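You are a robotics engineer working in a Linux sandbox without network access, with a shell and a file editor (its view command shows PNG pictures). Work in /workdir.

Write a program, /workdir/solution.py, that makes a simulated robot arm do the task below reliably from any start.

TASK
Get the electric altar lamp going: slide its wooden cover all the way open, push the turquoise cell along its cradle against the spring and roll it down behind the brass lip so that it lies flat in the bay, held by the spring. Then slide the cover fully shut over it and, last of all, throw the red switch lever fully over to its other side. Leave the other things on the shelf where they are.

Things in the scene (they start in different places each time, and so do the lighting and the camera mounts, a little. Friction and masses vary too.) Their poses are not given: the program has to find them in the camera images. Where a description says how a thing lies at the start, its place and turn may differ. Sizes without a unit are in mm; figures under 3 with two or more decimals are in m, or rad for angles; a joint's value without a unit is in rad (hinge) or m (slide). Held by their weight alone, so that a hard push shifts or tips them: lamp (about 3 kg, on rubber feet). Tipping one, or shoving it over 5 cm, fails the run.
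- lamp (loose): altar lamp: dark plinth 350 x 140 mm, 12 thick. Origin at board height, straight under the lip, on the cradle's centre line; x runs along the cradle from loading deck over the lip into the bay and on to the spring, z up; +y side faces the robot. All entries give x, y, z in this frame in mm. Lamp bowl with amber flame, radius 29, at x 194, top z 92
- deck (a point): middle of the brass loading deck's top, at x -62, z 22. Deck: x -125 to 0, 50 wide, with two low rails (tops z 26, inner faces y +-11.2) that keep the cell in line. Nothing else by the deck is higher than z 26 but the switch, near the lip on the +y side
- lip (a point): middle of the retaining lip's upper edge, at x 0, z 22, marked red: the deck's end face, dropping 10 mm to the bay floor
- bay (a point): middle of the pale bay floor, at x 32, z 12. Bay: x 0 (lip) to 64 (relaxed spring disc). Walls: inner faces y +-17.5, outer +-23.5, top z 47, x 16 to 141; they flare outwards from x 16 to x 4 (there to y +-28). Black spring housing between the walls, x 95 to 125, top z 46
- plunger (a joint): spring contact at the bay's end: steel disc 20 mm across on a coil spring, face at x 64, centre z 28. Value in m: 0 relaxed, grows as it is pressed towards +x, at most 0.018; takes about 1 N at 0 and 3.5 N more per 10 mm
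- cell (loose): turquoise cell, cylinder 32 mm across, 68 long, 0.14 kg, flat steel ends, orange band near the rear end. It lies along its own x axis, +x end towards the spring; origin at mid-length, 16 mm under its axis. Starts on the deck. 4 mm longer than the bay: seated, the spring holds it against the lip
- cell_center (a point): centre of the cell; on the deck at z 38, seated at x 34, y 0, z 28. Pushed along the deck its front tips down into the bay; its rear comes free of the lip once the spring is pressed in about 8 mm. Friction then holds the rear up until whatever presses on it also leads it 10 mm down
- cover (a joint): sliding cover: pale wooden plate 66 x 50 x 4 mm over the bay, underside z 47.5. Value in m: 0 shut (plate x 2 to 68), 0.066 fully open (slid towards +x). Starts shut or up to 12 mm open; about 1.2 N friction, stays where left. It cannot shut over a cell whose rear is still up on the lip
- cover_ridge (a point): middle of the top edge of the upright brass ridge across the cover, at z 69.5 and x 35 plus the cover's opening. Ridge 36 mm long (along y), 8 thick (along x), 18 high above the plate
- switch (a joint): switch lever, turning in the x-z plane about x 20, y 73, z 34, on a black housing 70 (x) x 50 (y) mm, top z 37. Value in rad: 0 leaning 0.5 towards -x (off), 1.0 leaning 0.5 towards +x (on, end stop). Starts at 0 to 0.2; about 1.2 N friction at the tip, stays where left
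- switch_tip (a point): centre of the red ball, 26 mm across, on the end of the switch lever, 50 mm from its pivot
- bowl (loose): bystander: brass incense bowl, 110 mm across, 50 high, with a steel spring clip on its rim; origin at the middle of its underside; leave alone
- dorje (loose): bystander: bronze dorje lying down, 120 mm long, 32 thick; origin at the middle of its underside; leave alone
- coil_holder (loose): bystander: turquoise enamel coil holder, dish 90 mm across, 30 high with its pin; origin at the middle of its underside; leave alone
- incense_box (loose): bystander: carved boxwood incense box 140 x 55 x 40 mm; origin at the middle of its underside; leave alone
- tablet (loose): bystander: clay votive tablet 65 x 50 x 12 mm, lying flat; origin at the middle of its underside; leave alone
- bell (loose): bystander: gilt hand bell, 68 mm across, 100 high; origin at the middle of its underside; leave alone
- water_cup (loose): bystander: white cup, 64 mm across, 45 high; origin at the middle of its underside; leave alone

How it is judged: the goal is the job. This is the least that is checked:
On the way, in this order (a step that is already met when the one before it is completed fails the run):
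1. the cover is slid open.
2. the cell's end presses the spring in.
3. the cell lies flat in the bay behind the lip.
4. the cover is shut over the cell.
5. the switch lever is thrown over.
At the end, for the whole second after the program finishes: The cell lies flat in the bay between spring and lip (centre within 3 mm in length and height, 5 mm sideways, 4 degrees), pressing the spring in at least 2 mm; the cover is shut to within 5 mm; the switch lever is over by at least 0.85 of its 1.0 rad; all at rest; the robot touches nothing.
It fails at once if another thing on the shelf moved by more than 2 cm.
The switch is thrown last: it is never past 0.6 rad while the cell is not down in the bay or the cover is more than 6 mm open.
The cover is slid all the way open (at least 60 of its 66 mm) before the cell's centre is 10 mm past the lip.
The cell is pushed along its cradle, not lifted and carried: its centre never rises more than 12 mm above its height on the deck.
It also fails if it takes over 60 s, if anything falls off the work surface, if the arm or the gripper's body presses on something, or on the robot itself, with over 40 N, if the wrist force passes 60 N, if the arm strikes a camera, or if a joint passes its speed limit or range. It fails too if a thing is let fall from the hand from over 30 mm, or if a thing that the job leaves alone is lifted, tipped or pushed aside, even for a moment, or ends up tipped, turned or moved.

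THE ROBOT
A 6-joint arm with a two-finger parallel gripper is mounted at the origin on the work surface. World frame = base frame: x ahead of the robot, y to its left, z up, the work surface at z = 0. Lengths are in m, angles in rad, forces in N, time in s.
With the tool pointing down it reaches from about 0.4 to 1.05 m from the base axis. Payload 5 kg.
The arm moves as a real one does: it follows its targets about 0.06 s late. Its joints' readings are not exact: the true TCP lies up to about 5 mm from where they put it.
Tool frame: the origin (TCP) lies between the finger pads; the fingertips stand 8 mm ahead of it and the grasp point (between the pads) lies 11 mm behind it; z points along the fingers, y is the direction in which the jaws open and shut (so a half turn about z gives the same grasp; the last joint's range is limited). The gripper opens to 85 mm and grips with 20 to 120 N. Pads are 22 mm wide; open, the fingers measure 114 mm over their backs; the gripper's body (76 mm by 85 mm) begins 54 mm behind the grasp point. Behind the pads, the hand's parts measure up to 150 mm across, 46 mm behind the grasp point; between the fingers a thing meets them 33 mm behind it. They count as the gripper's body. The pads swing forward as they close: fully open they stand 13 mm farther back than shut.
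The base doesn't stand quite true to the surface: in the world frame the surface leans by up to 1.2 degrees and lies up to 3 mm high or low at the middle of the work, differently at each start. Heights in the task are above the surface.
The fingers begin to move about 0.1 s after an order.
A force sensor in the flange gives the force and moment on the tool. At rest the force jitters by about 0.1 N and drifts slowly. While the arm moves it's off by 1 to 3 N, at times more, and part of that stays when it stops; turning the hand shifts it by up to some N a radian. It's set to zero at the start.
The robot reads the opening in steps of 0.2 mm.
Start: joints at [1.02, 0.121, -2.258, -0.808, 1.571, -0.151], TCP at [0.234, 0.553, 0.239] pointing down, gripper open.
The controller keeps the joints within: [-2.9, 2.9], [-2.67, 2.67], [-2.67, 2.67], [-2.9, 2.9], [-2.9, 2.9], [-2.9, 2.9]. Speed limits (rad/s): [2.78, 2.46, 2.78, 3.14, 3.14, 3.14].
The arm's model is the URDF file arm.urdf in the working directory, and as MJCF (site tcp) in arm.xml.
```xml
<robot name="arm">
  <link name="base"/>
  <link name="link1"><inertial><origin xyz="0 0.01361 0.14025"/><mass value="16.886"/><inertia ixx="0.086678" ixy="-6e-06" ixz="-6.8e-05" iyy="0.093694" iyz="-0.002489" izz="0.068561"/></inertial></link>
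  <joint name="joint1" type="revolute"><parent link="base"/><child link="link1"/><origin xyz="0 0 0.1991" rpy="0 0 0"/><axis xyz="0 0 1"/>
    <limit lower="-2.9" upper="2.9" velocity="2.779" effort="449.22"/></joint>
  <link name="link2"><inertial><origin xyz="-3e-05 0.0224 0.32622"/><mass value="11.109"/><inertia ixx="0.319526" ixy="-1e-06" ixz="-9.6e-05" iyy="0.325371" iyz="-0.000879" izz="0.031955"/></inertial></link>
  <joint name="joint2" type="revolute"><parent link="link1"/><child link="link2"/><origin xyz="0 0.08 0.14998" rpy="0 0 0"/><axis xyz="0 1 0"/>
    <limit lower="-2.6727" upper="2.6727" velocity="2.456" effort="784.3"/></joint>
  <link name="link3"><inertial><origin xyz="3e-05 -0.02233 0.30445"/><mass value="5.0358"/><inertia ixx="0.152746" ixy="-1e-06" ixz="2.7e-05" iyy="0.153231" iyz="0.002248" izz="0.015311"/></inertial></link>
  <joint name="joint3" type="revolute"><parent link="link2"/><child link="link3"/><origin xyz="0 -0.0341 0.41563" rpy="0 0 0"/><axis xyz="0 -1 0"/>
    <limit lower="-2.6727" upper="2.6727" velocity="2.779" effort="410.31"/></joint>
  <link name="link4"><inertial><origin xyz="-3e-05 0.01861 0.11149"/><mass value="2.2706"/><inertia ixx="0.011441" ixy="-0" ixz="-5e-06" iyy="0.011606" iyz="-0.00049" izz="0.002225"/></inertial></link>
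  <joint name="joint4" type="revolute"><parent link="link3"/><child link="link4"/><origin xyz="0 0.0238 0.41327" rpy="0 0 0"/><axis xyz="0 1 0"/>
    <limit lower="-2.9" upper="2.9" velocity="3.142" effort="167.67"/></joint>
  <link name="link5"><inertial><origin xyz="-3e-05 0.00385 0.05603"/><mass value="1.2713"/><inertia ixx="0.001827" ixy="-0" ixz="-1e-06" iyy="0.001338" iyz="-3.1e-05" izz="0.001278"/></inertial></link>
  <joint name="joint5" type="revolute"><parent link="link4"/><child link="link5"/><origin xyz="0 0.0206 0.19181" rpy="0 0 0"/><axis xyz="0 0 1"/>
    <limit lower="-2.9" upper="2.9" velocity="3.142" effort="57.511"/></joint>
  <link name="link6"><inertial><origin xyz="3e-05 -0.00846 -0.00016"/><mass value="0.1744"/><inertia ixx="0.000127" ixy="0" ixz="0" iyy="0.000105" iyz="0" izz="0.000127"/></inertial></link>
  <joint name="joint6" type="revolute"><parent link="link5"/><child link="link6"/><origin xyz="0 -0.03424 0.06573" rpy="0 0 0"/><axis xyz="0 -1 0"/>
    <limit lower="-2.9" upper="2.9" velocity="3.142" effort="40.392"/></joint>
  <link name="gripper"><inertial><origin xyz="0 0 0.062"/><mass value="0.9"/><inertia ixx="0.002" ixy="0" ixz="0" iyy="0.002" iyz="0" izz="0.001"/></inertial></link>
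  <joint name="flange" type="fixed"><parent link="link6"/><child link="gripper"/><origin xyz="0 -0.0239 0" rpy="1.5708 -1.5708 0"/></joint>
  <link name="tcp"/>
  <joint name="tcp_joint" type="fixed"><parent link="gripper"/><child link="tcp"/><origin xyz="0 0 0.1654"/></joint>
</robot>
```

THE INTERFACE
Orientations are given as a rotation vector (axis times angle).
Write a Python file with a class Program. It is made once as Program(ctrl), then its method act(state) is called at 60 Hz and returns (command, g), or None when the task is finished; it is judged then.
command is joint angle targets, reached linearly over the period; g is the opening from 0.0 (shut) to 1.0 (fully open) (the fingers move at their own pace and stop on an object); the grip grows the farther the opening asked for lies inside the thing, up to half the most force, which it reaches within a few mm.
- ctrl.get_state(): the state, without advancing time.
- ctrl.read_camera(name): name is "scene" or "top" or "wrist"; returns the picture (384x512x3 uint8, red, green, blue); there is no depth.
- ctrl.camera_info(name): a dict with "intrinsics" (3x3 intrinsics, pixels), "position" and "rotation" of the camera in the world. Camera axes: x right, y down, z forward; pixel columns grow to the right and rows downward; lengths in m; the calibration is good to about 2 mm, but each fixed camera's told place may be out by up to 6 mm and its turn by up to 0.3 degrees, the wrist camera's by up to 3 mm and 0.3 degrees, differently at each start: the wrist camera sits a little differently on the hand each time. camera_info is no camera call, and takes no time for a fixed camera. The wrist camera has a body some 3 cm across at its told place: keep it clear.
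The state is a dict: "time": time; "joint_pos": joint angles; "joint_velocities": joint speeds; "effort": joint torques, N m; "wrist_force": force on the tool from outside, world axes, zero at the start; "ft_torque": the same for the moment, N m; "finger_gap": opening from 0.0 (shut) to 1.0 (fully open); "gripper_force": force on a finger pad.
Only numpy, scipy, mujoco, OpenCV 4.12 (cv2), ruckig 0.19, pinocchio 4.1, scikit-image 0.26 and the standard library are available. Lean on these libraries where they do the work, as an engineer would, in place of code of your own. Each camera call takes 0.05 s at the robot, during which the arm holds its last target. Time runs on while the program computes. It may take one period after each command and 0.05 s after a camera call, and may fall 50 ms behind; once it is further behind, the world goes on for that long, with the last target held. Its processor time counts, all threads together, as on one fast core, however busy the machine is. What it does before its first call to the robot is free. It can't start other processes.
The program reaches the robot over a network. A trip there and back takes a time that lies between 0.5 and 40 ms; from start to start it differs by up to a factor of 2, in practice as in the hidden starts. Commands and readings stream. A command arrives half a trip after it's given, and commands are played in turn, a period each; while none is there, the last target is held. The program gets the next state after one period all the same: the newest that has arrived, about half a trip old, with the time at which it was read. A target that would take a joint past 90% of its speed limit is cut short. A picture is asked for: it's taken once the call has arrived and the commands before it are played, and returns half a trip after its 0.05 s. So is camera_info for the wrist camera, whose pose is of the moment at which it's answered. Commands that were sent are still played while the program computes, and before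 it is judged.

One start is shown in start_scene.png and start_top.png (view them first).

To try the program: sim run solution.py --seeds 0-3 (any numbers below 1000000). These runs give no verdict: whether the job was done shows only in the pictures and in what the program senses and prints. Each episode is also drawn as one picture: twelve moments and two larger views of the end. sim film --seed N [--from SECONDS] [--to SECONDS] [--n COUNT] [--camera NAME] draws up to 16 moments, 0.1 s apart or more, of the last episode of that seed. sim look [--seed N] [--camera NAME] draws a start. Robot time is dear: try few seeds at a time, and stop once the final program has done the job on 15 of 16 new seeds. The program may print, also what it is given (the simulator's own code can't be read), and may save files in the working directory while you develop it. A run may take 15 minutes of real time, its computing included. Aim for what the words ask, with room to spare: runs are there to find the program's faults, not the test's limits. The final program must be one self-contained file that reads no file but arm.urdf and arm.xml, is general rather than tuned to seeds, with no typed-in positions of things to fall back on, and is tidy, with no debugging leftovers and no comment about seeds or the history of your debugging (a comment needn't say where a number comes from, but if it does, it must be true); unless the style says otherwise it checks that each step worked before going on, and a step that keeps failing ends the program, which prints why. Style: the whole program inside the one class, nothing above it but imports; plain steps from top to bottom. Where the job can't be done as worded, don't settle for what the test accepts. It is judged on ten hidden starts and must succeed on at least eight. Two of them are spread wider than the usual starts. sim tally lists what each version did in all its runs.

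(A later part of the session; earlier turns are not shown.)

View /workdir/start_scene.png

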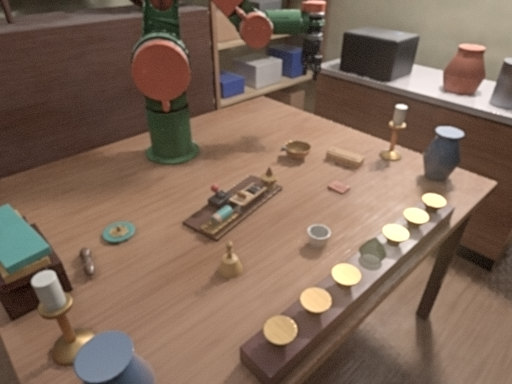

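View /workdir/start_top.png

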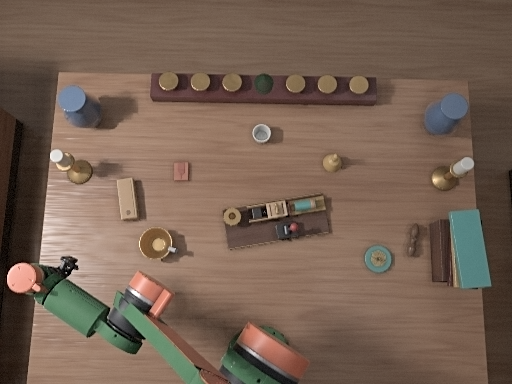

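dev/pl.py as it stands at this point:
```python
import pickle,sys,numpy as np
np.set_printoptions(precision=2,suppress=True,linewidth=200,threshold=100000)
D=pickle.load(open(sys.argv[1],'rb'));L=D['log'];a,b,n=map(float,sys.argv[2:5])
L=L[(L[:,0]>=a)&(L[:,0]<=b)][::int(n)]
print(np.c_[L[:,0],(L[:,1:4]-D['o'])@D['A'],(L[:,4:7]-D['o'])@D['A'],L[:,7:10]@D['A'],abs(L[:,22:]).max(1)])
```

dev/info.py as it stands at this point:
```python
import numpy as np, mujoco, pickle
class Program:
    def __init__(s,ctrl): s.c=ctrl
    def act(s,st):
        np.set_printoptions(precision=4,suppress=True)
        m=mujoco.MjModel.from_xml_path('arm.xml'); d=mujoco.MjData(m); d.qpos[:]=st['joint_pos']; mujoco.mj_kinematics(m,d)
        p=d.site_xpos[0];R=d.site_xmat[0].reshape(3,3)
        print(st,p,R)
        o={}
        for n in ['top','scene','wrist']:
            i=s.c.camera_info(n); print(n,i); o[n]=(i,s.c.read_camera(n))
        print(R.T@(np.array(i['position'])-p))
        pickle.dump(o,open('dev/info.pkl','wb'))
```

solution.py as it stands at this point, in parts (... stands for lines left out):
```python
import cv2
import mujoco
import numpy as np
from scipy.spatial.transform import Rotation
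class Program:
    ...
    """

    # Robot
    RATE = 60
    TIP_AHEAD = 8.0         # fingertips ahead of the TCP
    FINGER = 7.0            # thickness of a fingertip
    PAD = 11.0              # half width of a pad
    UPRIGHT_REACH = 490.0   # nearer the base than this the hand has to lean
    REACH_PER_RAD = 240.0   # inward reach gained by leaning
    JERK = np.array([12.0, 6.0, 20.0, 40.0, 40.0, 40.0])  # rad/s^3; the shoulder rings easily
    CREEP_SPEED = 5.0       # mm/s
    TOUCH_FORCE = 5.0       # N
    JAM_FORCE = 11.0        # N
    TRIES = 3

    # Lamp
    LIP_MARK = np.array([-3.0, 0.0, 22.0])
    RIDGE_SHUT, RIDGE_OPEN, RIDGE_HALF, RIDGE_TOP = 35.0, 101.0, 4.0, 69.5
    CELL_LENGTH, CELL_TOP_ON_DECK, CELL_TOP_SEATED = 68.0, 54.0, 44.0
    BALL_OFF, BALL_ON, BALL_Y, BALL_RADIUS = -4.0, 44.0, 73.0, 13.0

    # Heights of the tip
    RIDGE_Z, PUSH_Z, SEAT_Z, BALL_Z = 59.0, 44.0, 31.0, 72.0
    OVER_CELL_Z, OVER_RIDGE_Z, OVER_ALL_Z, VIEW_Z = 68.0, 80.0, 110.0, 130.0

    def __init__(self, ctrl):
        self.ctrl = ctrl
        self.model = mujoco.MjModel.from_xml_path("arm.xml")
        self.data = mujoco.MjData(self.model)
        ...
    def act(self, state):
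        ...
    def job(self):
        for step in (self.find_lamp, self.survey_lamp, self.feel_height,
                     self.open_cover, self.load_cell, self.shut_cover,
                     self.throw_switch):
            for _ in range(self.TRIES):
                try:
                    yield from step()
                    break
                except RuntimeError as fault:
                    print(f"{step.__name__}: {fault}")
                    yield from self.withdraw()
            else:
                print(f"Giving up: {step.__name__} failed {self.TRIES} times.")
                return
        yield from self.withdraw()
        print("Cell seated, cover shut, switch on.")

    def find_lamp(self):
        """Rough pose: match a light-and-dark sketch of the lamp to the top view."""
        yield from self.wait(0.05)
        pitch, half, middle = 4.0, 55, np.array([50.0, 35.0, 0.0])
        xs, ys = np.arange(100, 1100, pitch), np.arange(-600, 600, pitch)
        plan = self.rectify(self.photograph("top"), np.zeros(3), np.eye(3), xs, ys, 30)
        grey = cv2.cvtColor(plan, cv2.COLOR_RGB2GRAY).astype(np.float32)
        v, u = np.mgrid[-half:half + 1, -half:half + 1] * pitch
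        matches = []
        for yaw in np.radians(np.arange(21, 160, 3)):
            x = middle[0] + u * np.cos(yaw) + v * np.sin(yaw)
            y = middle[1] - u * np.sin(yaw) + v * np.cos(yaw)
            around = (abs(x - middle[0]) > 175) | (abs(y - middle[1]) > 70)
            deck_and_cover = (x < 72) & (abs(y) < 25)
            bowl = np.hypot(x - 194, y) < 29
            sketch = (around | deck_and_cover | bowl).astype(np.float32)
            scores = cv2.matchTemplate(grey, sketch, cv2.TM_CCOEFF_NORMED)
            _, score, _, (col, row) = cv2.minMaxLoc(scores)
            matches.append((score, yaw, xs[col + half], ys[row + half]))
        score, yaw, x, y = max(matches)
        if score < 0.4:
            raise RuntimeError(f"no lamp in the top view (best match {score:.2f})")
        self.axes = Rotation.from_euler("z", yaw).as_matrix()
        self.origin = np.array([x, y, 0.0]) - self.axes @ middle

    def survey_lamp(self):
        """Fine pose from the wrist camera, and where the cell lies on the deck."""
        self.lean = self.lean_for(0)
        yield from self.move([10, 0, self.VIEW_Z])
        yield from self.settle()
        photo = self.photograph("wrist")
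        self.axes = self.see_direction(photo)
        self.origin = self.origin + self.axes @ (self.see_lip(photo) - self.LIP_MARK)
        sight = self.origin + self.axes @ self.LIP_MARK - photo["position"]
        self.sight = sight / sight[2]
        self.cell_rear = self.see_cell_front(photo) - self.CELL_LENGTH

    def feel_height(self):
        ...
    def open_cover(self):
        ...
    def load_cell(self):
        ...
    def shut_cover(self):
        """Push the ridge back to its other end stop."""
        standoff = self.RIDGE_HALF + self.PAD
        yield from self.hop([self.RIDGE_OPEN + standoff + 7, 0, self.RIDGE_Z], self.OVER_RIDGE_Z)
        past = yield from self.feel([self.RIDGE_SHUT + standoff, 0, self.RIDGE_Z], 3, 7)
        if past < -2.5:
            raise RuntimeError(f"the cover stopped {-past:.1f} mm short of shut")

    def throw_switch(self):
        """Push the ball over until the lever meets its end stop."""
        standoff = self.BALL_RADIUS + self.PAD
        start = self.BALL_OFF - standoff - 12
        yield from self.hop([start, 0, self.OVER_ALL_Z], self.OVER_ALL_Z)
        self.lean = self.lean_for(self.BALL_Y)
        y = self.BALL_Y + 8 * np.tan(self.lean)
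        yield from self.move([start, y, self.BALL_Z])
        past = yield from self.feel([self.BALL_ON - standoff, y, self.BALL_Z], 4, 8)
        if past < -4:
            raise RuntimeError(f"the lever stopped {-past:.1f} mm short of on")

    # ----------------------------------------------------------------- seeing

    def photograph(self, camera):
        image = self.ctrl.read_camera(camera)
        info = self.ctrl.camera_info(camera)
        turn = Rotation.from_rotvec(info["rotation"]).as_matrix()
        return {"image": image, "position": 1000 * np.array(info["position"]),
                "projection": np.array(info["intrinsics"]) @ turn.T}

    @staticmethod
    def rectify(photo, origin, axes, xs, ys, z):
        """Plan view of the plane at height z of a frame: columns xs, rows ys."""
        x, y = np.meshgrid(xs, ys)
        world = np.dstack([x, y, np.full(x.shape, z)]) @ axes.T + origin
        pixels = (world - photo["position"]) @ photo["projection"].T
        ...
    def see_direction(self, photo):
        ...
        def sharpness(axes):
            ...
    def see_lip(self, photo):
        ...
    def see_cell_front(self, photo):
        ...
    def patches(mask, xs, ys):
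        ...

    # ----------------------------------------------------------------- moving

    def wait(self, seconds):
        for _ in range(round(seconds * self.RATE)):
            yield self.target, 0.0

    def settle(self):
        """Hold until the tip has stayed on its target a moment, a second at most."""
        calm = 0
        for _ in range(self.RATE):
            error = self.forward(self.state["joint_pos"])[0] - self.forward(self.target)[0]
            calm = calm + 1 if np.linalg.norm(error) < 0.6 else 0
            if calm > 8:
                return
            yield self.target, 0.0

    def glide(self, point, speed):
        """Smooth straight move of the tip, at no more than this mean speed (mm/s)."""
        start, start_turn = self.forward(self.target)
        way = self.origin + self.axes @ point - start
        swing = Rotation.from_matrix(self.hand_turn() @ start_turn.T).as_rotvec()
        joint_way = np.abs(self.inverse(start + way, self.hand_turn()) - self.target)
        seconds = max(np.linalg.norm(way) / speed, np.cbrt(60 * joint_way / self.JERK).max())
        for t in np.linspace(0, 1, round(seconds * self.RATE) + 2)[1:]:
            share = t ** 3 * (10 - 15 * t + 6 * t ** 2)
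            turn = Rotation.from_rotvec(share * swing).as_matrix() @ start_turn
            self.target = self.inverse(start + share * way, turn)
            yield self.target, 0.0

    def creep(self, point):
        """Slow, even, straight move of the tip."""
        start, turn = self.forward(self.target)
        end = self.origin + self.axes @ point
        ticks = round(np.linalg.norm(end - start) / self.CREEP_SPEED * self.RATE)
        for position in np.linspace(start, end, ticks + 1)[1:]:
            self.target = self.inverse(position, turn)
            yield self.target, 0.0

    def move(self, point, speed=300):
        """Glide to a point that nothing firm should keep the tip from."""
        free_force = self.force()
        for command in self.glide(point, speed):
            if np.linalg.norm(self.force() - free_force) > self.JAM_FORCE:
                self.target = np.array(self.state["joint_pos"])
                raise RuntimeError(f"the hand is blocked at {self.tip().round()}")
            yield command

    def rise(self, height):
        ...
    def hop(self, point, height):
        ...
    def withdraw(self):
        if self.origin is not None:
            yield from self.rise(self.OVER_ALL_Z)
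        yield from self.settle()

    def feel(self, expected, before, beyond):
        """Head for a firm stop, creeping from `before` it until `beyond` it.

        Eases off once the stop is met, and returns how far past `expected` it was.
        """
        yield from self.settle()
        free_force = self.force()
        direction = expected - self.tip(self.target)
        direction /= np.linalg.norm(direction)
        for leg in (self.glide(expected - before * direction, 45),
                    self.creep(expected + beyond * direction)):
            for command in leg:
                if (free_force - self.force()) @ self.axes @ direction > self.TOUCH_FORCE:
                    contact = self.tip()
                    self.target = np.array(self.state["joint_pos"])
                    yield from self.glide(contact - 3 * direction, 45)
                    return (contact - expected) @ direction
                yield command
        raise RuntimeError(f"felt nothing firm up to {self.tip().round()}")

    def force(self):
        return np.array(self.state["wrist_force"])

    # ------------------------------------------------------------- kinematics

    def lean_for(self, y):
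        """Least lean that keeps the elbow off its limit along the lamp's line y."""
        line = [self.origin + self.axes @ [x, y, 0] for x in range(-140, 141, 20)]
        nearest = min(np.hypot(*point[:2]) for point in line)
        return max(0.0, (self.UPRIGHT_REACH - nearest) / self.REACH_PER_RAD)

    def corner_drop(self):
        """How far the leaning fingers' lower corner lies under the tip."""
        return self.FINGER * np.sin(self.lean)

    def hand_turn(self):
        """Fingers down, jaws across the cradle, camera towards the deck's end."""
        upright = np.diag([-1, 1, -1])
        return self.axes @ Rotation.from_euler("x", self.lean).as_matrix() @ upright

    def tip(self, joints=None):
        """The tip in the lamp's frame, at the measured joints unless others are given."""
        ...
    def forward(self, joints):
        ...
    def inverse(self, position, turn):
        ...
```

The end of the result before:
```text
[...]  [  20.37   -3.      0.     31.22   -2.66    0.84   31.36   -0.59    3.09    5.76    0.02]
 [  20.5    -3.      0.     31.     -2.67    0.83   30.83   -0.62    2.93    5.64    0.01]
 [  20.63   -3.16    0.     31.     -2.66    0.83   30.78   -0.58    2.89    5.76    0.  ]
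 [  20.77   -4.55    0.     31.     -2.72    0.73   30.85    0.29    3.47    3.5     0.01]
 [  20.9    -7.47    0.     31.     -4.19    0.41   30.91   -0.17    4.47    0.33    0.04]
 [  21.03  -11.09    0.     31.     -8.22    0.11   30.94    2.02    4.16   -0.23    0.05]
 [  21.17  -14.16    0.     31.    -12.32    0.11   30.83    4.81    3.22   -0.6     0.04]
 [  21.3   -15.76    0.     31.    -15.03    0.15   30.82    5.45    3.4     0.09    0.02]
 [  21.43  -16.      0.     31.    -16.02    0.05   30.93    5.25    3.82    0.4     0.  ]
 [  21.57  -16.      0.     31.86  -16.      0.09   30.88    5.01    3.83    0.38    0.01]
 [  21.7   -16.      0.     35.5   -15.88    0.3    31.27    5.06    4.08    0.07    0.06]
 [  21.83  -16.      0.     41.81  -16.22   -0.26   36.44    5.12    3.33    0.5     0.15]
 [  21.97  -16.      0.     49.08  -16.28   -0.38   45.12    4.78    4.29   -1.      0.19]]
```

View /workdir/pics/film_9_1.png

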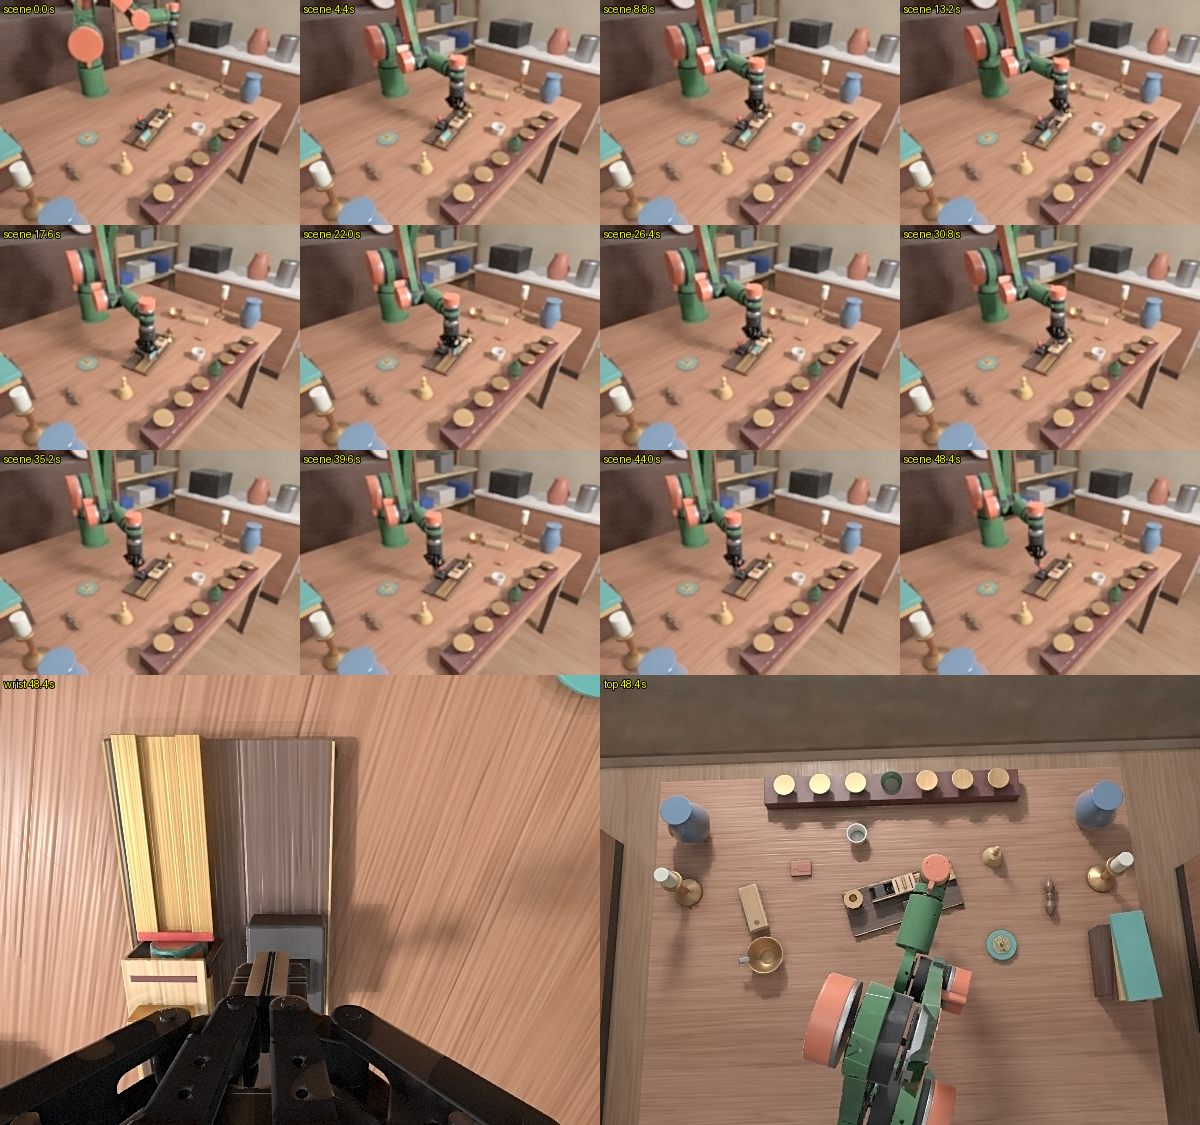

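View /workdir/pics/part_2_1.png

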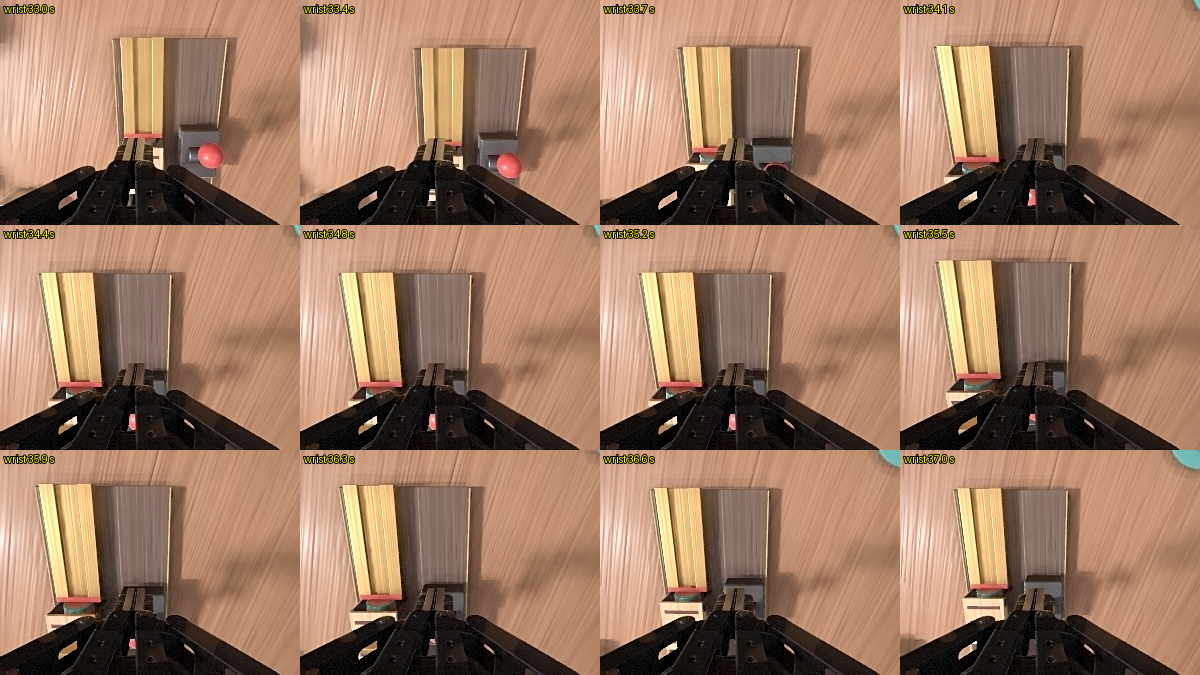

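```bash
cd /workdir; python - <<'E'
s=open('solution.py').read()
def sub(a,b,new):
    global s
    i=s.index(a); j=s.index(b,i); s=s[:i]+new+s[j:]
sub('    def throw_switch','    # ----------------------------------------------------------------- seeing','''    def throw_switch(self):
        """Push the ball over its arc until the lever meets its end stop.

        The push starts steeply upwards: a level one would lock the rising ball
        against the rubber pads.
        """
        standoff = self.BALL_RADIUS + self.PAD
        start = self.BALL_OFF - standoff - 8
        yield from self.hop([start, 0, self.OVER_ALL_Z], self.OVER_ALL_Z)
        self.lean = self.lean_for(self.BALL_Y + 5)
        y = self.BALL_Y + 11 * np.tan(self.lean)
        yield from self.move([start, y, self.BALL_Z - 24])
        yield from self.move([start + 28, y, self.BALL_Z - 1], speed=25)
        past = yield from self.feel([self.BALL_ON - standoff, y, self.BALL_Z - 6], 4, 8)
        if past < -3.5:
            raise RuntimeError(f"the lever stopped {-past:.1f} mm short of on")

    def stand_clear(self):
        yield from self.hop([95, 35, self.VIEW_Z], self.VIEW_Z)
        yield from self.settle()

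''')
s=s.replace("self.throw_switch):","self.throw_switch, self.stand_clear):").replace('''        yield from self.withdraw()
        print("Cell''','''        print("Cell''')
sub('    def wait(','    def creep','''    def settle(self):
        """Hold until the arm has been still for a moment, a second at most."""
        still = 0
        for _ in range(self.RATE):
            yield self.target, 0.0
            still = still + 1 if np.abs(self.state["joint_velocities"]).max() < 0.01 else 0
            if still > 8:
                return

    def ease(self, joint_way, seconds=0.0):
        """Shares of a minimum-jerk move, one a period, taking at least these seconds."""
        seconds = max(seconds, np.cbrt(60 * np.abs(joint_way) / self.JERK).max())
        t = np.linspace(0, 1, round(seconds * self.RATE) + 2)[1:]
        return t ** 3 * (10 - 15 * t + 6 * t ** 2)

    def swing(self, point):
        """Long move through free air, in joint space."""
        start = self.target
        end = self.inverse(self.origin + self.axes @ point, self.hand_turn(self.lean))
        way = (end + np.pi) % (2 * np.pi) - np.pi - start
        for share in self.ease(way, np.abs(way).max() / self.SWING_SPEED):
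            self.target = start + share * way
            yield self.target, 0.0

    def glide(self, point, speed):
        """Smooth straight move of the tip, at no more than this mean speed (mm/s)."""
        start, start_turn = self.forward(self.target)
        way = self.origin + self.axes @ point - start
        end_turn = self.hand_turn(self.lean)
        twist = Rotation.from_matrix(end_turn @ start_turn.T).as_rotvec()
        joint_way = self.inverse(start + way, end_turn) - self.target
        for share in self.ease(joint_way, np.linalg.norm(way) / speed):
            turn = Rotation.from_rotvec(share * twist).as_matrix() @ start_turn
            self.target = self.inverse(start + share * way, turn)
            yield self.target, 0.0

''')
sub('    def lean_for','    def corner_drop','''    def lean_for(self, y):
        """Least lean that keeps the elbow off its limit along the lamp's line y."""
        line = [self.origin + self.axes @ [x, y, 0] for x in range(-140, 141, 10)]
        nearest = min(line, key=np.linalg.norm)
        for lean in np.radians(np.arange(0, 46, 2)):
            elbows = (self.inverse(nearest + [0, 0, z], self.hand_turn(lean))[2]
                      for z in (90, 60, 30, 120))
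            if all(abs(elbow) < self.ELBOW_FOLD for elbow in elbows):
                return lean
        raise RuntimeError("the lamp is too near the robot's base")

''')
s=s.replace("def hand_turn(self):","def hand_turn(self, lean):").replace('Rotation.from_euler("x", self.lean)','Rotation.from_euler("x", lean)')
s=s.replace("yield from self.wait(0.05)","yield from self.settle()").replace("self.move([10, 0, self.VIEW_Z])","self.swing([10, 0, self.VIEW_Z])")
sub('    UPRIGHT_REACH','    JERK','    ELBOW_FOLD = 2.62       # rad; beyond this the hand leans to reach inwards\n')
s=s.replace("    CREEP_SPEED = 5.0 ","    SWING_SPEED = 0.8       # rad/s, mean\n    CREEP_SPEED = 4.5 ")
s=s.replace("JAM_FORCE = 11.0        # N","JAM_FORCE = np.array([10.0, 10.0, 20.0])  # N along the lamp's axes")
s=s.replace("if np.linalg.norm(self.force() - free_force) > self.JAM_FORCE:","if np.any(np.abs(self.force() - free_force) > self.JAM_FORCE):")
s=s.replace("self.force()) @ self.axes @ direction","self.force()) @ direction").replace('''        return np.array(self.state["wrist_force"])''','''        """Force on the hand, along the lamp's axes."""
        return self.axes.T @ self.state["wrist_force"]''')
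s=s.replace("BALL_Y, BALL_RADIUS = -4.0, 44.0, 73.0, 13.0","BALL_Y, BALL_Z, BALL_RADIUS = -4.0, 44.0, 73.0, 78.0, 13.0").replace("SEAT_Z, BALL_Z = 59.0, 44.0, 31.0, 72.0","SEAT_Z = 59.0, 44.0, 31.0")
open('solution.py','w').write(s)
t=open('dev/tail.py').read().replace("F[:-70]","F[:max(1,len(F)-70)]")
open('dev/tail.py','w').write(t)
E
cat > dev/kin.py <<'E'
import sys; sys.path.insert(0,'.')
from solution import *
np.set_printoptions(precision=2,suppress=True,linewidth=200)
class C:
    def get_state(s): return dict(joint_pos=[1.02, 0.121, -2.258, -0.808, 1.571, -0.151])
for x in (440,560,720):
 for y in (-170,100):
  for yaw in (55,90,125):
    p=Program(C()); p.origin=np.array([x,y,0.]); p.axes=Rotation.from_euler('z',yaw,degrees=True).as_matrix()
    l0=p.lean=p.lean_for(0); Q=[q for q,_ in p.swing([10,0,130])]; zmin=min(p.forward(q)[0][2] for q in Q)
    for w in [(-140,0,68),(-140,0,44),(0,0,31),(125,0,80),(-36,0,110)]: Q+=[q for q,_ in p.glide(w,300)]
    p.lean=p.lean_for(78)
    for w in [(-36,78,54),(20,78,72),(20,78,130),(95,35,130)]: Q+=[q for q,_ in p.glide(w,300)]
    Q=np.array(Q);print(x,y,yaw,np.degrees([l0,p.lean]),round(zmin),abs(Q).max(0),abs(np.diff(Q,axis=0)).max()*60//.01)
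E
python dev/kin.py; cat solution.py dev/tail.py > dev/run.py; sim run dev/run.py --seeds 1,5,6
```

```text
440 -170 55 [ 6. 22.] 130 [1.02 0.56 2.61 1.45 1.65 1.86] 149.0
440 -170 90 [10. 26.] 130 [1.02 0.53 2.6  1.32 1.57 1.29] 143.0
seed 1: ran (41.87 s, 0.31 s of it while the program computed)
  peaks (forces smoothed over 0.04 s; joint_speed as a share of its limit): {'wrist_N': 9.07, 'joint_speed': 0.45}
  printed:
    lip [-18.   -1.5  22. ]
    cell -45.0
    t 7.5 feel [41.   0.  69.5] past -0.30 peak [1.68 3.62 9.23] before [1.23 1.11 1.02]
    t 12.6 feel [86.  0. 59.] past -2.64 peak [7.04 2.74 2.44] before [3.06 2.74 2.  ]
    t 19.0 move [-3.  0. 44.] peak [6.45 1.13 1.53] end [-6.39 -0.42  0.  ]
    t 20.3 move [-3.  0. 31.] peak [1.67 1.17 6.74] end [1.28 0.08 5.01]
    t 21.2 move [-16.   0.  31.] peak [5.27 1.12 6.03] end [ 4.53 -0.1  -5.81]
    t 25.2 feel [ 8.  0. 44.] past 0.15 peak [2.95 1.09 7.34] before [1.05 1.09 0.91]
    t 31.0 feel [50.  0. 59.] past 0.19 peak [8.24 2.55 2.67] before [2.87 2.55 2.67]
    t 35.5 move [-8. 73. 77.] peak [2.11 1.03 1.81] end [-1.44 -0.01 -0.6 ]
    t 38.0 feel [20. 73. 72.] past 1.49 peak [6.07 2.56 4.25] before [1.75 1.32 4.25]
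    Cell seated, cover shut, switch on.
    dev/log_625_-63.pkl origin [625.08 -63.83   0.3 ] yaw 106.1 lean 0.0 q3min -2.429
seed 5: ran (43.65 s, 0.28 s of it while the program computed)
  peaks (forces smoothed over 0.04 s; joint_speed as a share of its limit): {'wrist_N': 12.25, 'joint_speed': 0.47}
  printed:
    lip [-6.75 -0.25 22.  ]
    cell -55.0
    t 7.7 feel [41.   0.  69.5] past -1.32 peak [ 1.3   6.18 10.72] before [1.3  0.89 1.31]
    t 13.4 feel [86.  0. 59.] past -0.47 peak [6.7  1.65 2.77] before [2.87 1.65 2.77]
    t 20.2 move [-3.  0. 44.] peak [5.41 1.22 1.64] end [-4.87  0.31  0.35]
    t 21.5 move [-3.  0. 31.] peak [1.98 1.17 7.83] end [-0.12 -0.22  6.1 ]
    t 22.4 move [-16.   0.  31.] peak [6.49 0.97 7.01] end [ 5.7  0.  -6.1]
    t 26.6 feel [ 8.  0. 44.] past 0.39 peak [1.44 1.11 8.35] before [1.36 0.95 0.97]
    t 32.6 feel [50.  0. 59.] past 0.24 peak [7.54 2.91 2.22] before [4.6  2.91 2.22]
    t 37.3 move [-8. 73. 77.] peak [1.79 1.25 1.79] end [-0.84  0.06 -0.92]
    t 39.6 feel [20. 73. 72.] past 0.94 peak [6.62 1.88 3.78] before [1.58 1.27 3.5 ]
    Cell seated, cover shut, switch on.
    dev/log_586_0.pkl origin [586.39   0.64   1.32] yaw 83.0 lean 0.0 q3min -2.528
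seed 6: ran (42.07 s, 0.28 s of it while the program computed)
  peaks (forces smoothed over 0.04 s; joint_speed as a share of its limit): {'wrist_N': 10.56, 'joint_speed': 0.47}
  printed:
    lip [-0.25 -1.   22.  ]
    cell -21.0
    t 6.9 feel [41.   0.  69.5] past -4.70 peak [ 1.23  4.34 10.3 ] before [1.   0.67 0.75]
    t 12.3 feel [86.  0. 59.] past -2.76 peak [5.83 1.89 1.85] before [4.45 1.89 1.85]
    t 18.3 move [-3.  0. 44.] peak [5.36 1.27 1.92] end [-5.1   0.46  0.12]
    t 19.6 move [-3.  0. 31.] peak [1.76 1.09 7.68] end [-0.55 -0.8   5.72]
    t 20.5 move [-16.   0.  31.] peak [6.29 0.6  6.77] end [ 5.76  0.34 -5.96]
    t 24.9 feel [ 8.  0. 44.] past 0.10 peak [1.13 0.95 8.19] before [1.13 0.92 1.  ]
    t 31.0 feel [50.  0. 59.] past 0.25 peak [9.43 2.57 2.  ] before [3.36 2.57 2.  ]
    t 35.5 move [-8.   75.74 77.  ] peak [1.69 1.18 1.84] end [-0.6  -1.03 -0.91]
    t 38.0 feel [20.   75.74 72.  ] past 1.59 peak [6.91 2.41 3.74] before [2.64 1.78 3.61]
    Cell seated, cover shut, switch on.
    dev/log_502_1.pkl origin [502.28   1.4    4.7 ] yaw 86.5 lean 14.0 q3min -2.597
seed 1 drawn, picture: /workdir/pics/film_12_1.png
seed 5 drawn, picture: /workdir/pics/film_12_5.png
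seed 6 drawn, picture: /workdir/pics/film_12_6.png
3 run
Traceback (most recent call last):
  File "/workdir/dev/kin.py", line 12, in <module>
    p.lean=p.lean_for(78)
           ~~~~~~~~~~^^^^
  File "/workdir/solution.py", line 335, in lean_for
    raise RuntimeError("the lamp is too near the robot's base")
RuntimeError: the lamp is too near the robot's base
```

```bash
cd /workdir; python -c "
import cv2,numpy as np
cv2.imwrite('m.png',np.vstack([cv2.imread(f'pics/film_12_{s}.png')[675:] for s in (1,5,6)]))"; python dev/pl.py dev/log_586_0.pkl 29.3 32.5 3
```

View /workdir/m.png

```text
[[ 29.31 123.     0.    60.77 122.22   0.84  61.35  -3.07  -1.91   0.12   0.12]
 [ 29.36 123.     0.    59.83 122.24   0.87  59.51  -4.05  -1.32   0.01   0.09]
 [ 29.41 123.     0.    59.27 122.32   0.85  58.29  -3.89  -2.1   -0.28   0.06]
 [ 29.46 123.     0.    59.04 122.43   0.78  57.66  -3.26  -2.04  -0.03   0.03]
 [ 29.51 123.     0.    59.   122.57   0.64  57.62  -3.11  -2.38   0.04   0.01]
 [ 29.56 123.     0.    59.   122.69   0.47  57.86  -3.55  -2.19   0.26   0.01]
 [ 29.61 123.     0.    59.   122.8    0.35  58.19  -3.65  -1.92   0.11   0.01]
 [ 29.66 123.     0.    59.   122.89   0.15  58.65  -3.5   -1.91  -0.09   0.01]
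 [ 29.71 123.     0.    59.   122.95  -0.03  59.06  -3.62  -1.8    0.4    0.01]
 [ 29.76 123.     0.    59.   123.    -0.17  59.36  -3.83  -1.47   0.14   0.01]
 [ 29.81 123.     0.    59.   123.03  -0.23  59.5   -3.67  -1.32   0.3    0.  ]
 [ 29.86 123.     0.    59.   123.03  -0.23  59.5   -3.82  -1.7    0.35   0.  ]
 [ 29.91 122.98   0.    59.   123.03  -0.23  59.5   -3.79  -1.52   0.45   0.  ]
 [ 29.96 122.83   0.    59.   123.03  -0.22  59.5   -3.64  -1.64   0.24   0.  ]
 [ 30.01 122.47   0.    59.   123.03  -0.23  59.51  -3.87  -1.67   0.38   0.  ]
 [ 30.06 121.81   0.    59.   123.03  -0.22  59.5   -3.81  -1.64   0.39   0.  ]
 [ 30.11 120.79   0.    59.   122.99  -0.29  59.56  -3.33  -1.36   0.37   0.01]
 [ 30.16 119.39   0.    59.   122.66  -0.52  59.69  -3.6   -2.1   -0.08   0.04]
 [ 30.21 117.58   0.    59.   121.79  -0.94  59.85  -3.06  -2.22   0.23   0.05]
 [ 30.26 115.36   0.    59.   120.31  -1.26  59.94  -2.41  -2.6    0.78   0.06]
 [ 30.31 112.74   0.    59.   118.24  -1.24  59.82  -2.54  -2.66   0.19   0.08]
 [ 30.36 109.75   0.    59.   115.67  -0.96  59.6    1.1   -2.64   0.71   0.09]
 [ 30.41 106.42   0.    59.   112.69  -0.68  59.44  -1.42  -3.45   0.89   0.1 ]
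 [ 30.46 102.81   0.    59.   109.4   -0.43  59.32  -0.7   -3.99   0.63   0.11]
 [ 30.51  98.96   0.    59.   105.81  -0.28  59.25  -1.08  -3.22  -0.01   0.12]
 [ 30.56  94.93   0.    59.   101.97  -0.2   59.2   -0.77  -4.7    0.47   0.13]
 [ 30.61  90.79   0.    59.    97.95  -0.14  59.16  -1.22  -4.2    0.26   0.14]
 [ 30.66  86.6    0.    59.    93.77  -0.1   59.12  -0.82  -4.24  -0.89   0.14]
 [ 30.71  82.44   0.    59.    89.52  -0.05  59.06  -0.67  -4.1   -0.97   0.14]
 [ 30.76  78.37   0.    59.    85.26   0.01  59.    -0.38  -3.93  -1.72   0.14]
 [ 30.81  74.45   0.    59.    81.07   0.06  58.95  -1.1   -3.95  -0.32   0.14]
 [ 30.86  70.75   0.    59.    76.98   0.09  58.91  -1.27  -3.32  -0.87   0.13]
 [ 30.91  67.33   0.    59.    73.08   0.13  58.88  -1.53  -2.79  -2.08   0.13]
 [ 30.96  64.22   0.    59.    69.44   0.14  58.87  -1.26  -1.89  -1.8    0.12]
 [ 31.01  61.47   0.    59.    66.08   0.16  58.87  -2.01  -2.01  -0.7    0.11]
 [ 31.06  59.12   0.    59.    63.08   0.15  58.87  -1.52  -1.47  -1.1    0.1 ]
 [ 31.11  57.17   0.    59.    60.45   0.13  58.89  -2.48  -1.09  -0.66   0.08]
 [ 31.16  55.63   0.    59.    58.22   0.09  58.92  -1.71  -1.73  -0.42   0.07]
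 [ 31.21  54.49   0.    59.    56.42   0.05  58.96  -2.26  -1.18  -1.     0.05]
 [ 31.26  53.71   0.    59.    55.04   0.01  58.98  -2.57  -1.15  -0.74   0.04]
 [ 31.31  53.26   0.    59.    54.06  -0.01  58.99  -2.2   -1.85  -0.59   0.03]
 [ 31.36  53.05   0.    59.    53.44  -0.01  59.    -1.83  -1.62  -1.13   0.02]
 [ 31.41  53.     0.    59.    53.14  -0.02  58.99  -1.69  -1.58  -1.38   0.01]
 [ 31.46  52.85   0.    59.    53.07  -0.02  59.    -1.93  -1.57  -1.01   0.  ]
 [ 31.51  52.62   0.    59.    53.07  -0.02  59.    -1.93  -1.5   -1.16   0.  ]
 [ 31.56  52.4    0.    59.    53.06  -0.04  59.02  -1.93  -1.18  -1.02   0.01]
 [ 31.61  52.17   0.    59.    52.95  -0.07  59.04  -1.81  -1.58  -0.9    0.01]
 [ 31.66  51.95   0.    59.    52.74  -0.06  59.03  -2.02  -1.53  -1.01   0.01]
 [ 31.71  51.72   0.    59.    52.45  -0.04  59.02  -1.85  -2.02  -0.71   0.01]
 [ 31.76  51.5    0.    59.    52.14  -0.03  59.02  -2.26  -2.17  -0.57   0.01]
 [ 31.81  51.27   0.    59.    51.83  -0.02  59.03  -1.98  -2.01  -0.87   0.01]
 [ 31.86  51.05   0.    59.    51.55  -0.02  59.03  -1.99  -2.33  -0.78   0.01]
 [ 31.91  50.82   0.    59.    51.27  -0.02  59.04  -1.96  -2.27  -0.95   0.01]
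 [ 31.96  50.59   0.    59.    51.02  -0.01  59.03  -1.9   -2.48  -1.22   0.01]
 [ 32.01  50.37   0.    59.    50.78  -0.    59.02  -2.1   -2.41  -0.8    0.01]
 [ 32.06  50.14   0.    59.    50.54  -0.02  59.02  -1.97  -2.09  -0.75   0.01]
 [ 32.11  49.92   0.    59.    50.31  -0.01  59.01  -2.06  -2.08  -1.06   0.01]
 [ 32.16  49.69   0.    59.    50.09  -0.01  59.    -2.19  -2.28  -0.81   0.01]
 [ 32.21  49.47   0.    59.    49.87  -0.01  59.01  -1.58  -2.16  -0.72   0.01]
 [ 32.26  49.79  -0.01  59.01  49.73   0.    59.     3.71  -2.34  -0.8    0.01]
 [ 32.31  50.11  -0.01  59.01  49.75   0.02  59.02   2.96  -2.55  -1.16   0.  ]
 [ 32.36  50.82  -0.01  59.01  49.74   0.01  59.02   2.62  -2.34  -1.23   0.  ]
 [ 32.41  51.69  -0.01  59.01  49.8    0.03  59.02   0.02  -2.63  -1.37   0.01]
 [ 32.46  52.4   -0.01  59.01  50.16   0.1   59.03  -3.09  -2.37   0.35   0.04]]
```

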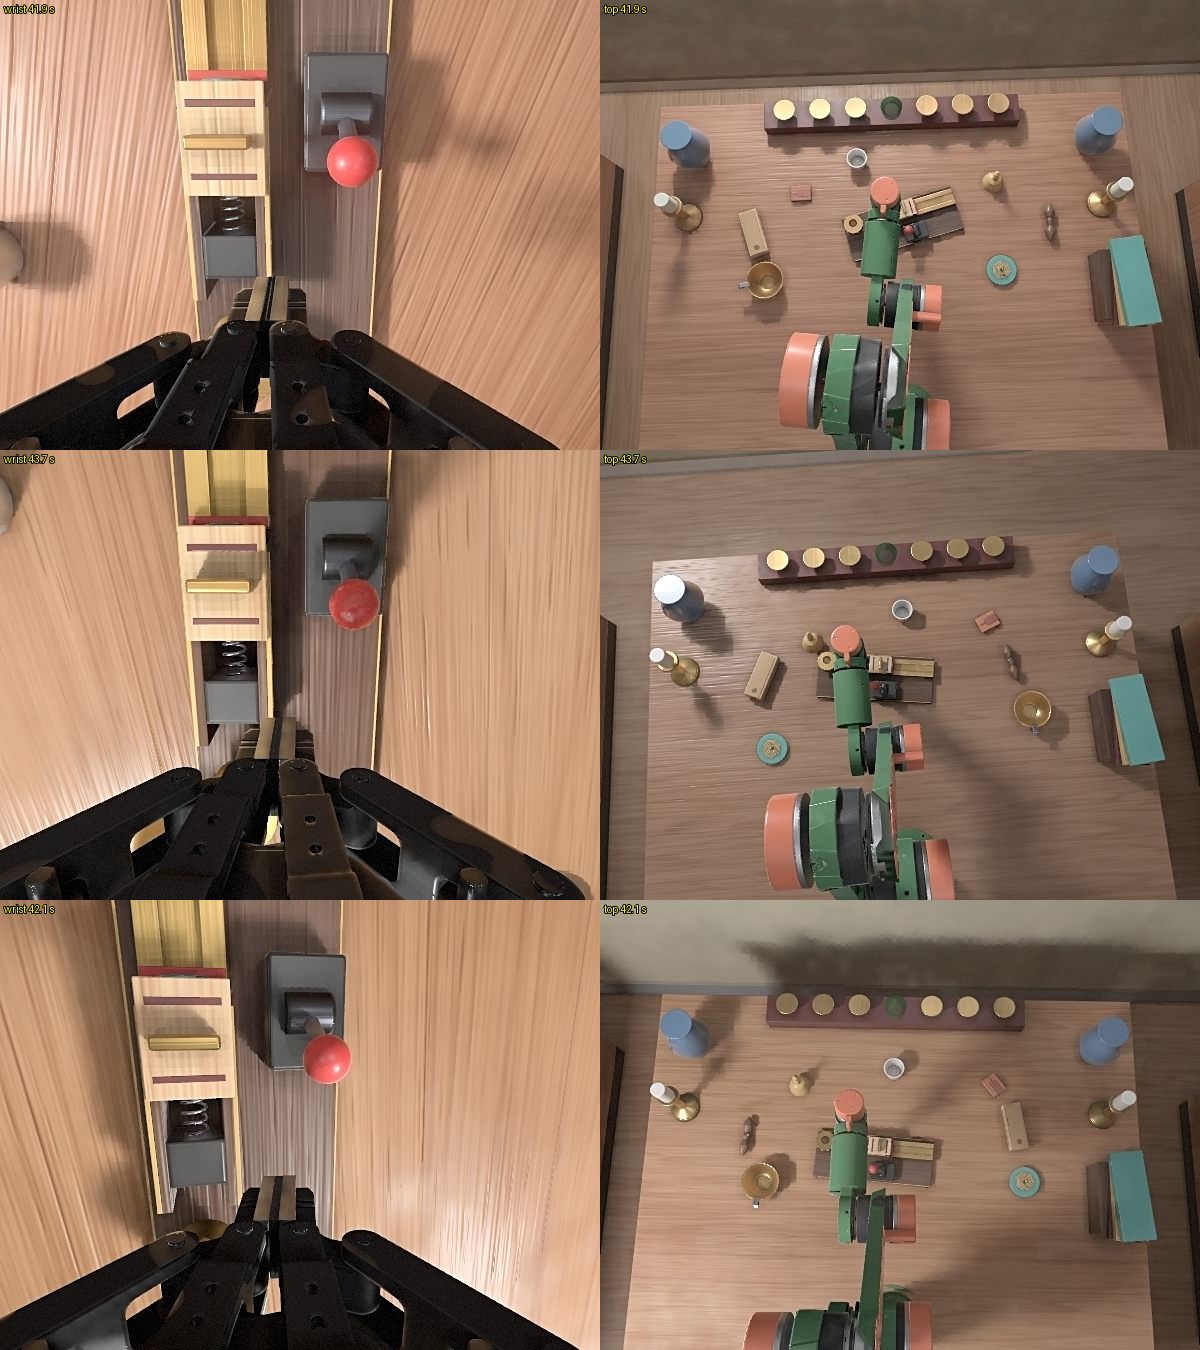

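```bash
cd /workdir; python - <<'E'
s=open('solution.py').read()
def rep(a,b):
    global s
    assert a in s,a
    s=s.replace(a,b)
i=s.index('    def lean_for'); j=s.index('    def corner_drop')
s=s[:i]+'''    def lean_for(self, xs, y, zs):
        """Least lean that keeps the elbow off its limit over a grid of tip positions."""
        points = [self.origin + self.axes @ [x, y, z] for x in xs for z in zs]
        for lean in np.radians(np.arange(0, 46, 2)):
            turn = self.hand_turn(lean)
            if all(abs(self.inverse(point, turn)[2]) < self.ELBOW_FOLD for point in points):
                return lean
        raise RuntimeError("the lamp is too near the robot's base")

'''+s[j:]
rep("self.lean_for(0)","self.lean_for((-135, -70, 0, 60, 125), 0, (self.PUSH_Z, self.OVER_ALL_Z))")
rep("self.lean_for(self.BALL_Y + 5)","self.lean_for((start, stop), self.BALL_Y + 5, (self.BALL_Z, self.OVER_ALL_Z))")
rep("start = self.BALL_OFF - standoff - 8","start, stop = self.BALL_OFF - standoff - 8, self.BALL_ON - standoff")
rep("[self.BALL_ON - standoff, y,","[stop, y,")
rep('''        for leg in (self.glide(expected - before * direction, 45),
                    self.creep(expected + beyond * direction)):''','''        for leg, firm in ((self.glide(expected - before * direction, 45), self.BUMP_FORCE),
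                          (self.creep(expected + beyond * direction), self.TOUCH_FORCE)):''')
rep("@ direction > self.TOUCH_FORCE:","@ direction > firm:")
rep("    TOUCH_FORCE = 5.0       # N\n","    TOUCH_FORCE = 5.0       # N; a firm stop, when creeping\n    BUMP_FORCE = 8.5        # N; a firm stop, when gliding\n")
open('solution.py','w').write(s)
k=open('dev/kin.py').read().replace("lean_for(0)","lean_for((-135,-70,0,60,125),0,(44,110))").replace("lean_for(78)","lean_for((-36,20),78,(78,110))").replace("(440,560,720)","(460,560,720)").replace("(55,90,125)","(60,90,120)")
open('dev/kin.py','w').write(k)
E
python dev/kin.py
for s in $(seq 20 55); do sim look --seed $s --camera top; done | sed 's/picture: //' > dev/looks.txt
cat > dev/co.py <<'E'
import sys,pickle; sys.path.insert(0,'.')
src=open('solution.py').read().replace("        if score < 0.4:","        self.score=score\n        if score < 0.4:"); exec(src)
info=pickle.load(open('dev/info.pkl','rb'))['top'][0]
class C:
    def get_state(s): return dict(joint_pos=[1.02, 0.121, -2.258, -0.808, 1.571, -0.151],joint_velocities=[0])
    def read_camera(s,n): return cv2.imread(f)[...,::-1].copy()
    def camera_info(s,n): return info
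T=[];R=[]
for f in open('dev/looks.txt').read().split():
    p=Program(C()); list(p.find_lamp()); R.append([p.score,*p.origin[:2],np.degrees(np.arctan2(p.axes[1,0],p.axes[0,0]))])
    T.append(p.rectify(p.photograph('top'),p.origin,p.axes,np.arange(-280,320,2.3),np.arange(-170,190,2.3),30))
print(np.min(R,0).round(2),np.max(R,0).round(2))
cv2.imwrite('m.png',np.vstack([np.hstack(T[i*6:i*6+6]) for i in range(6)])[...,::-1])
E
python dev/co.py
```

View /workdir/m.png

```text
460 -170 60 [ 0. 16.] 130 [1.02 0.67 2.62 1.66 1.62 1.8 ] 148.0
460 -170 90 [ 6. 18.] 130 [1.02 0.58 2.6  1.43 1.57 1.29] 143.0
460 -170 120 [22. 20.] 130 [1.02 0.61 2.64 1.23 1.57 0.85] 136.0
460 100 60 [22. 24.] 130 [1.02 0.42 2.62 0.93 1.81 2.18] 148.0
460 100 90 [ 6. 20.] 130 [1.02 0.56 2.62 1.45 1.64 1.83] 149.0
460 100 120 [ 8. 20.] 130 [1.02 0.54 2.62 1.39 1.57 1.35] 140.0
560 -170 60 [0. 0.] 130 [1.02 0.68 2.54 1.54 1.57 1.85] 148.0
560 -170 90 [0. 0.] 130 [1.02 0.68 2.56 1.49 1.57 1.33] 139.0
560 -170 120 [0. 0.] 130 [1.02 0.73 2.58 1.45 1.57 0.74] 140.0
560 100 60 [0. 0.] 130 [1.02 0.68 2.58 1.61 1.57 2.28] 148.0
560 100 90 [0. 0.] 130 [1.02 0.68 2.58 1.58 1.57 1.8 ] 148.0
560 100 120 [0. 0.] 130 [1.02 0.68 2.6  1.52 1.57 1.28] 134.0
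720 -170 60 [0. 0.] 130 [1.02 0.81 2.26 1.24 1.57 1.9 ] 148.0
720 -170 90 [0. 0.] 130 [1.02 0.83 2.26 1.2  1.57 1.38] 135.0
720 -170 120 [0. 0.] 130 [1.02 0.91 2.26 1.17 1.57 0.82] 133.0
720 100 60 [0. 0.] 130 [1.02 0.79 2.26 1.27 1.57 2.24] 149.0
720 100 90 [0. 0.] 130 [1.02 0.79 2.26 1.26 1.57 1.75] 149.0
720 100 120 [0. 0.] 130 [1.02 0.84 2.26 1.21 1.57 1.22] 133.0
[   0.48  360.55 -192.1    48.  ] [  0.77 682.75 123.9  108.  ]
```

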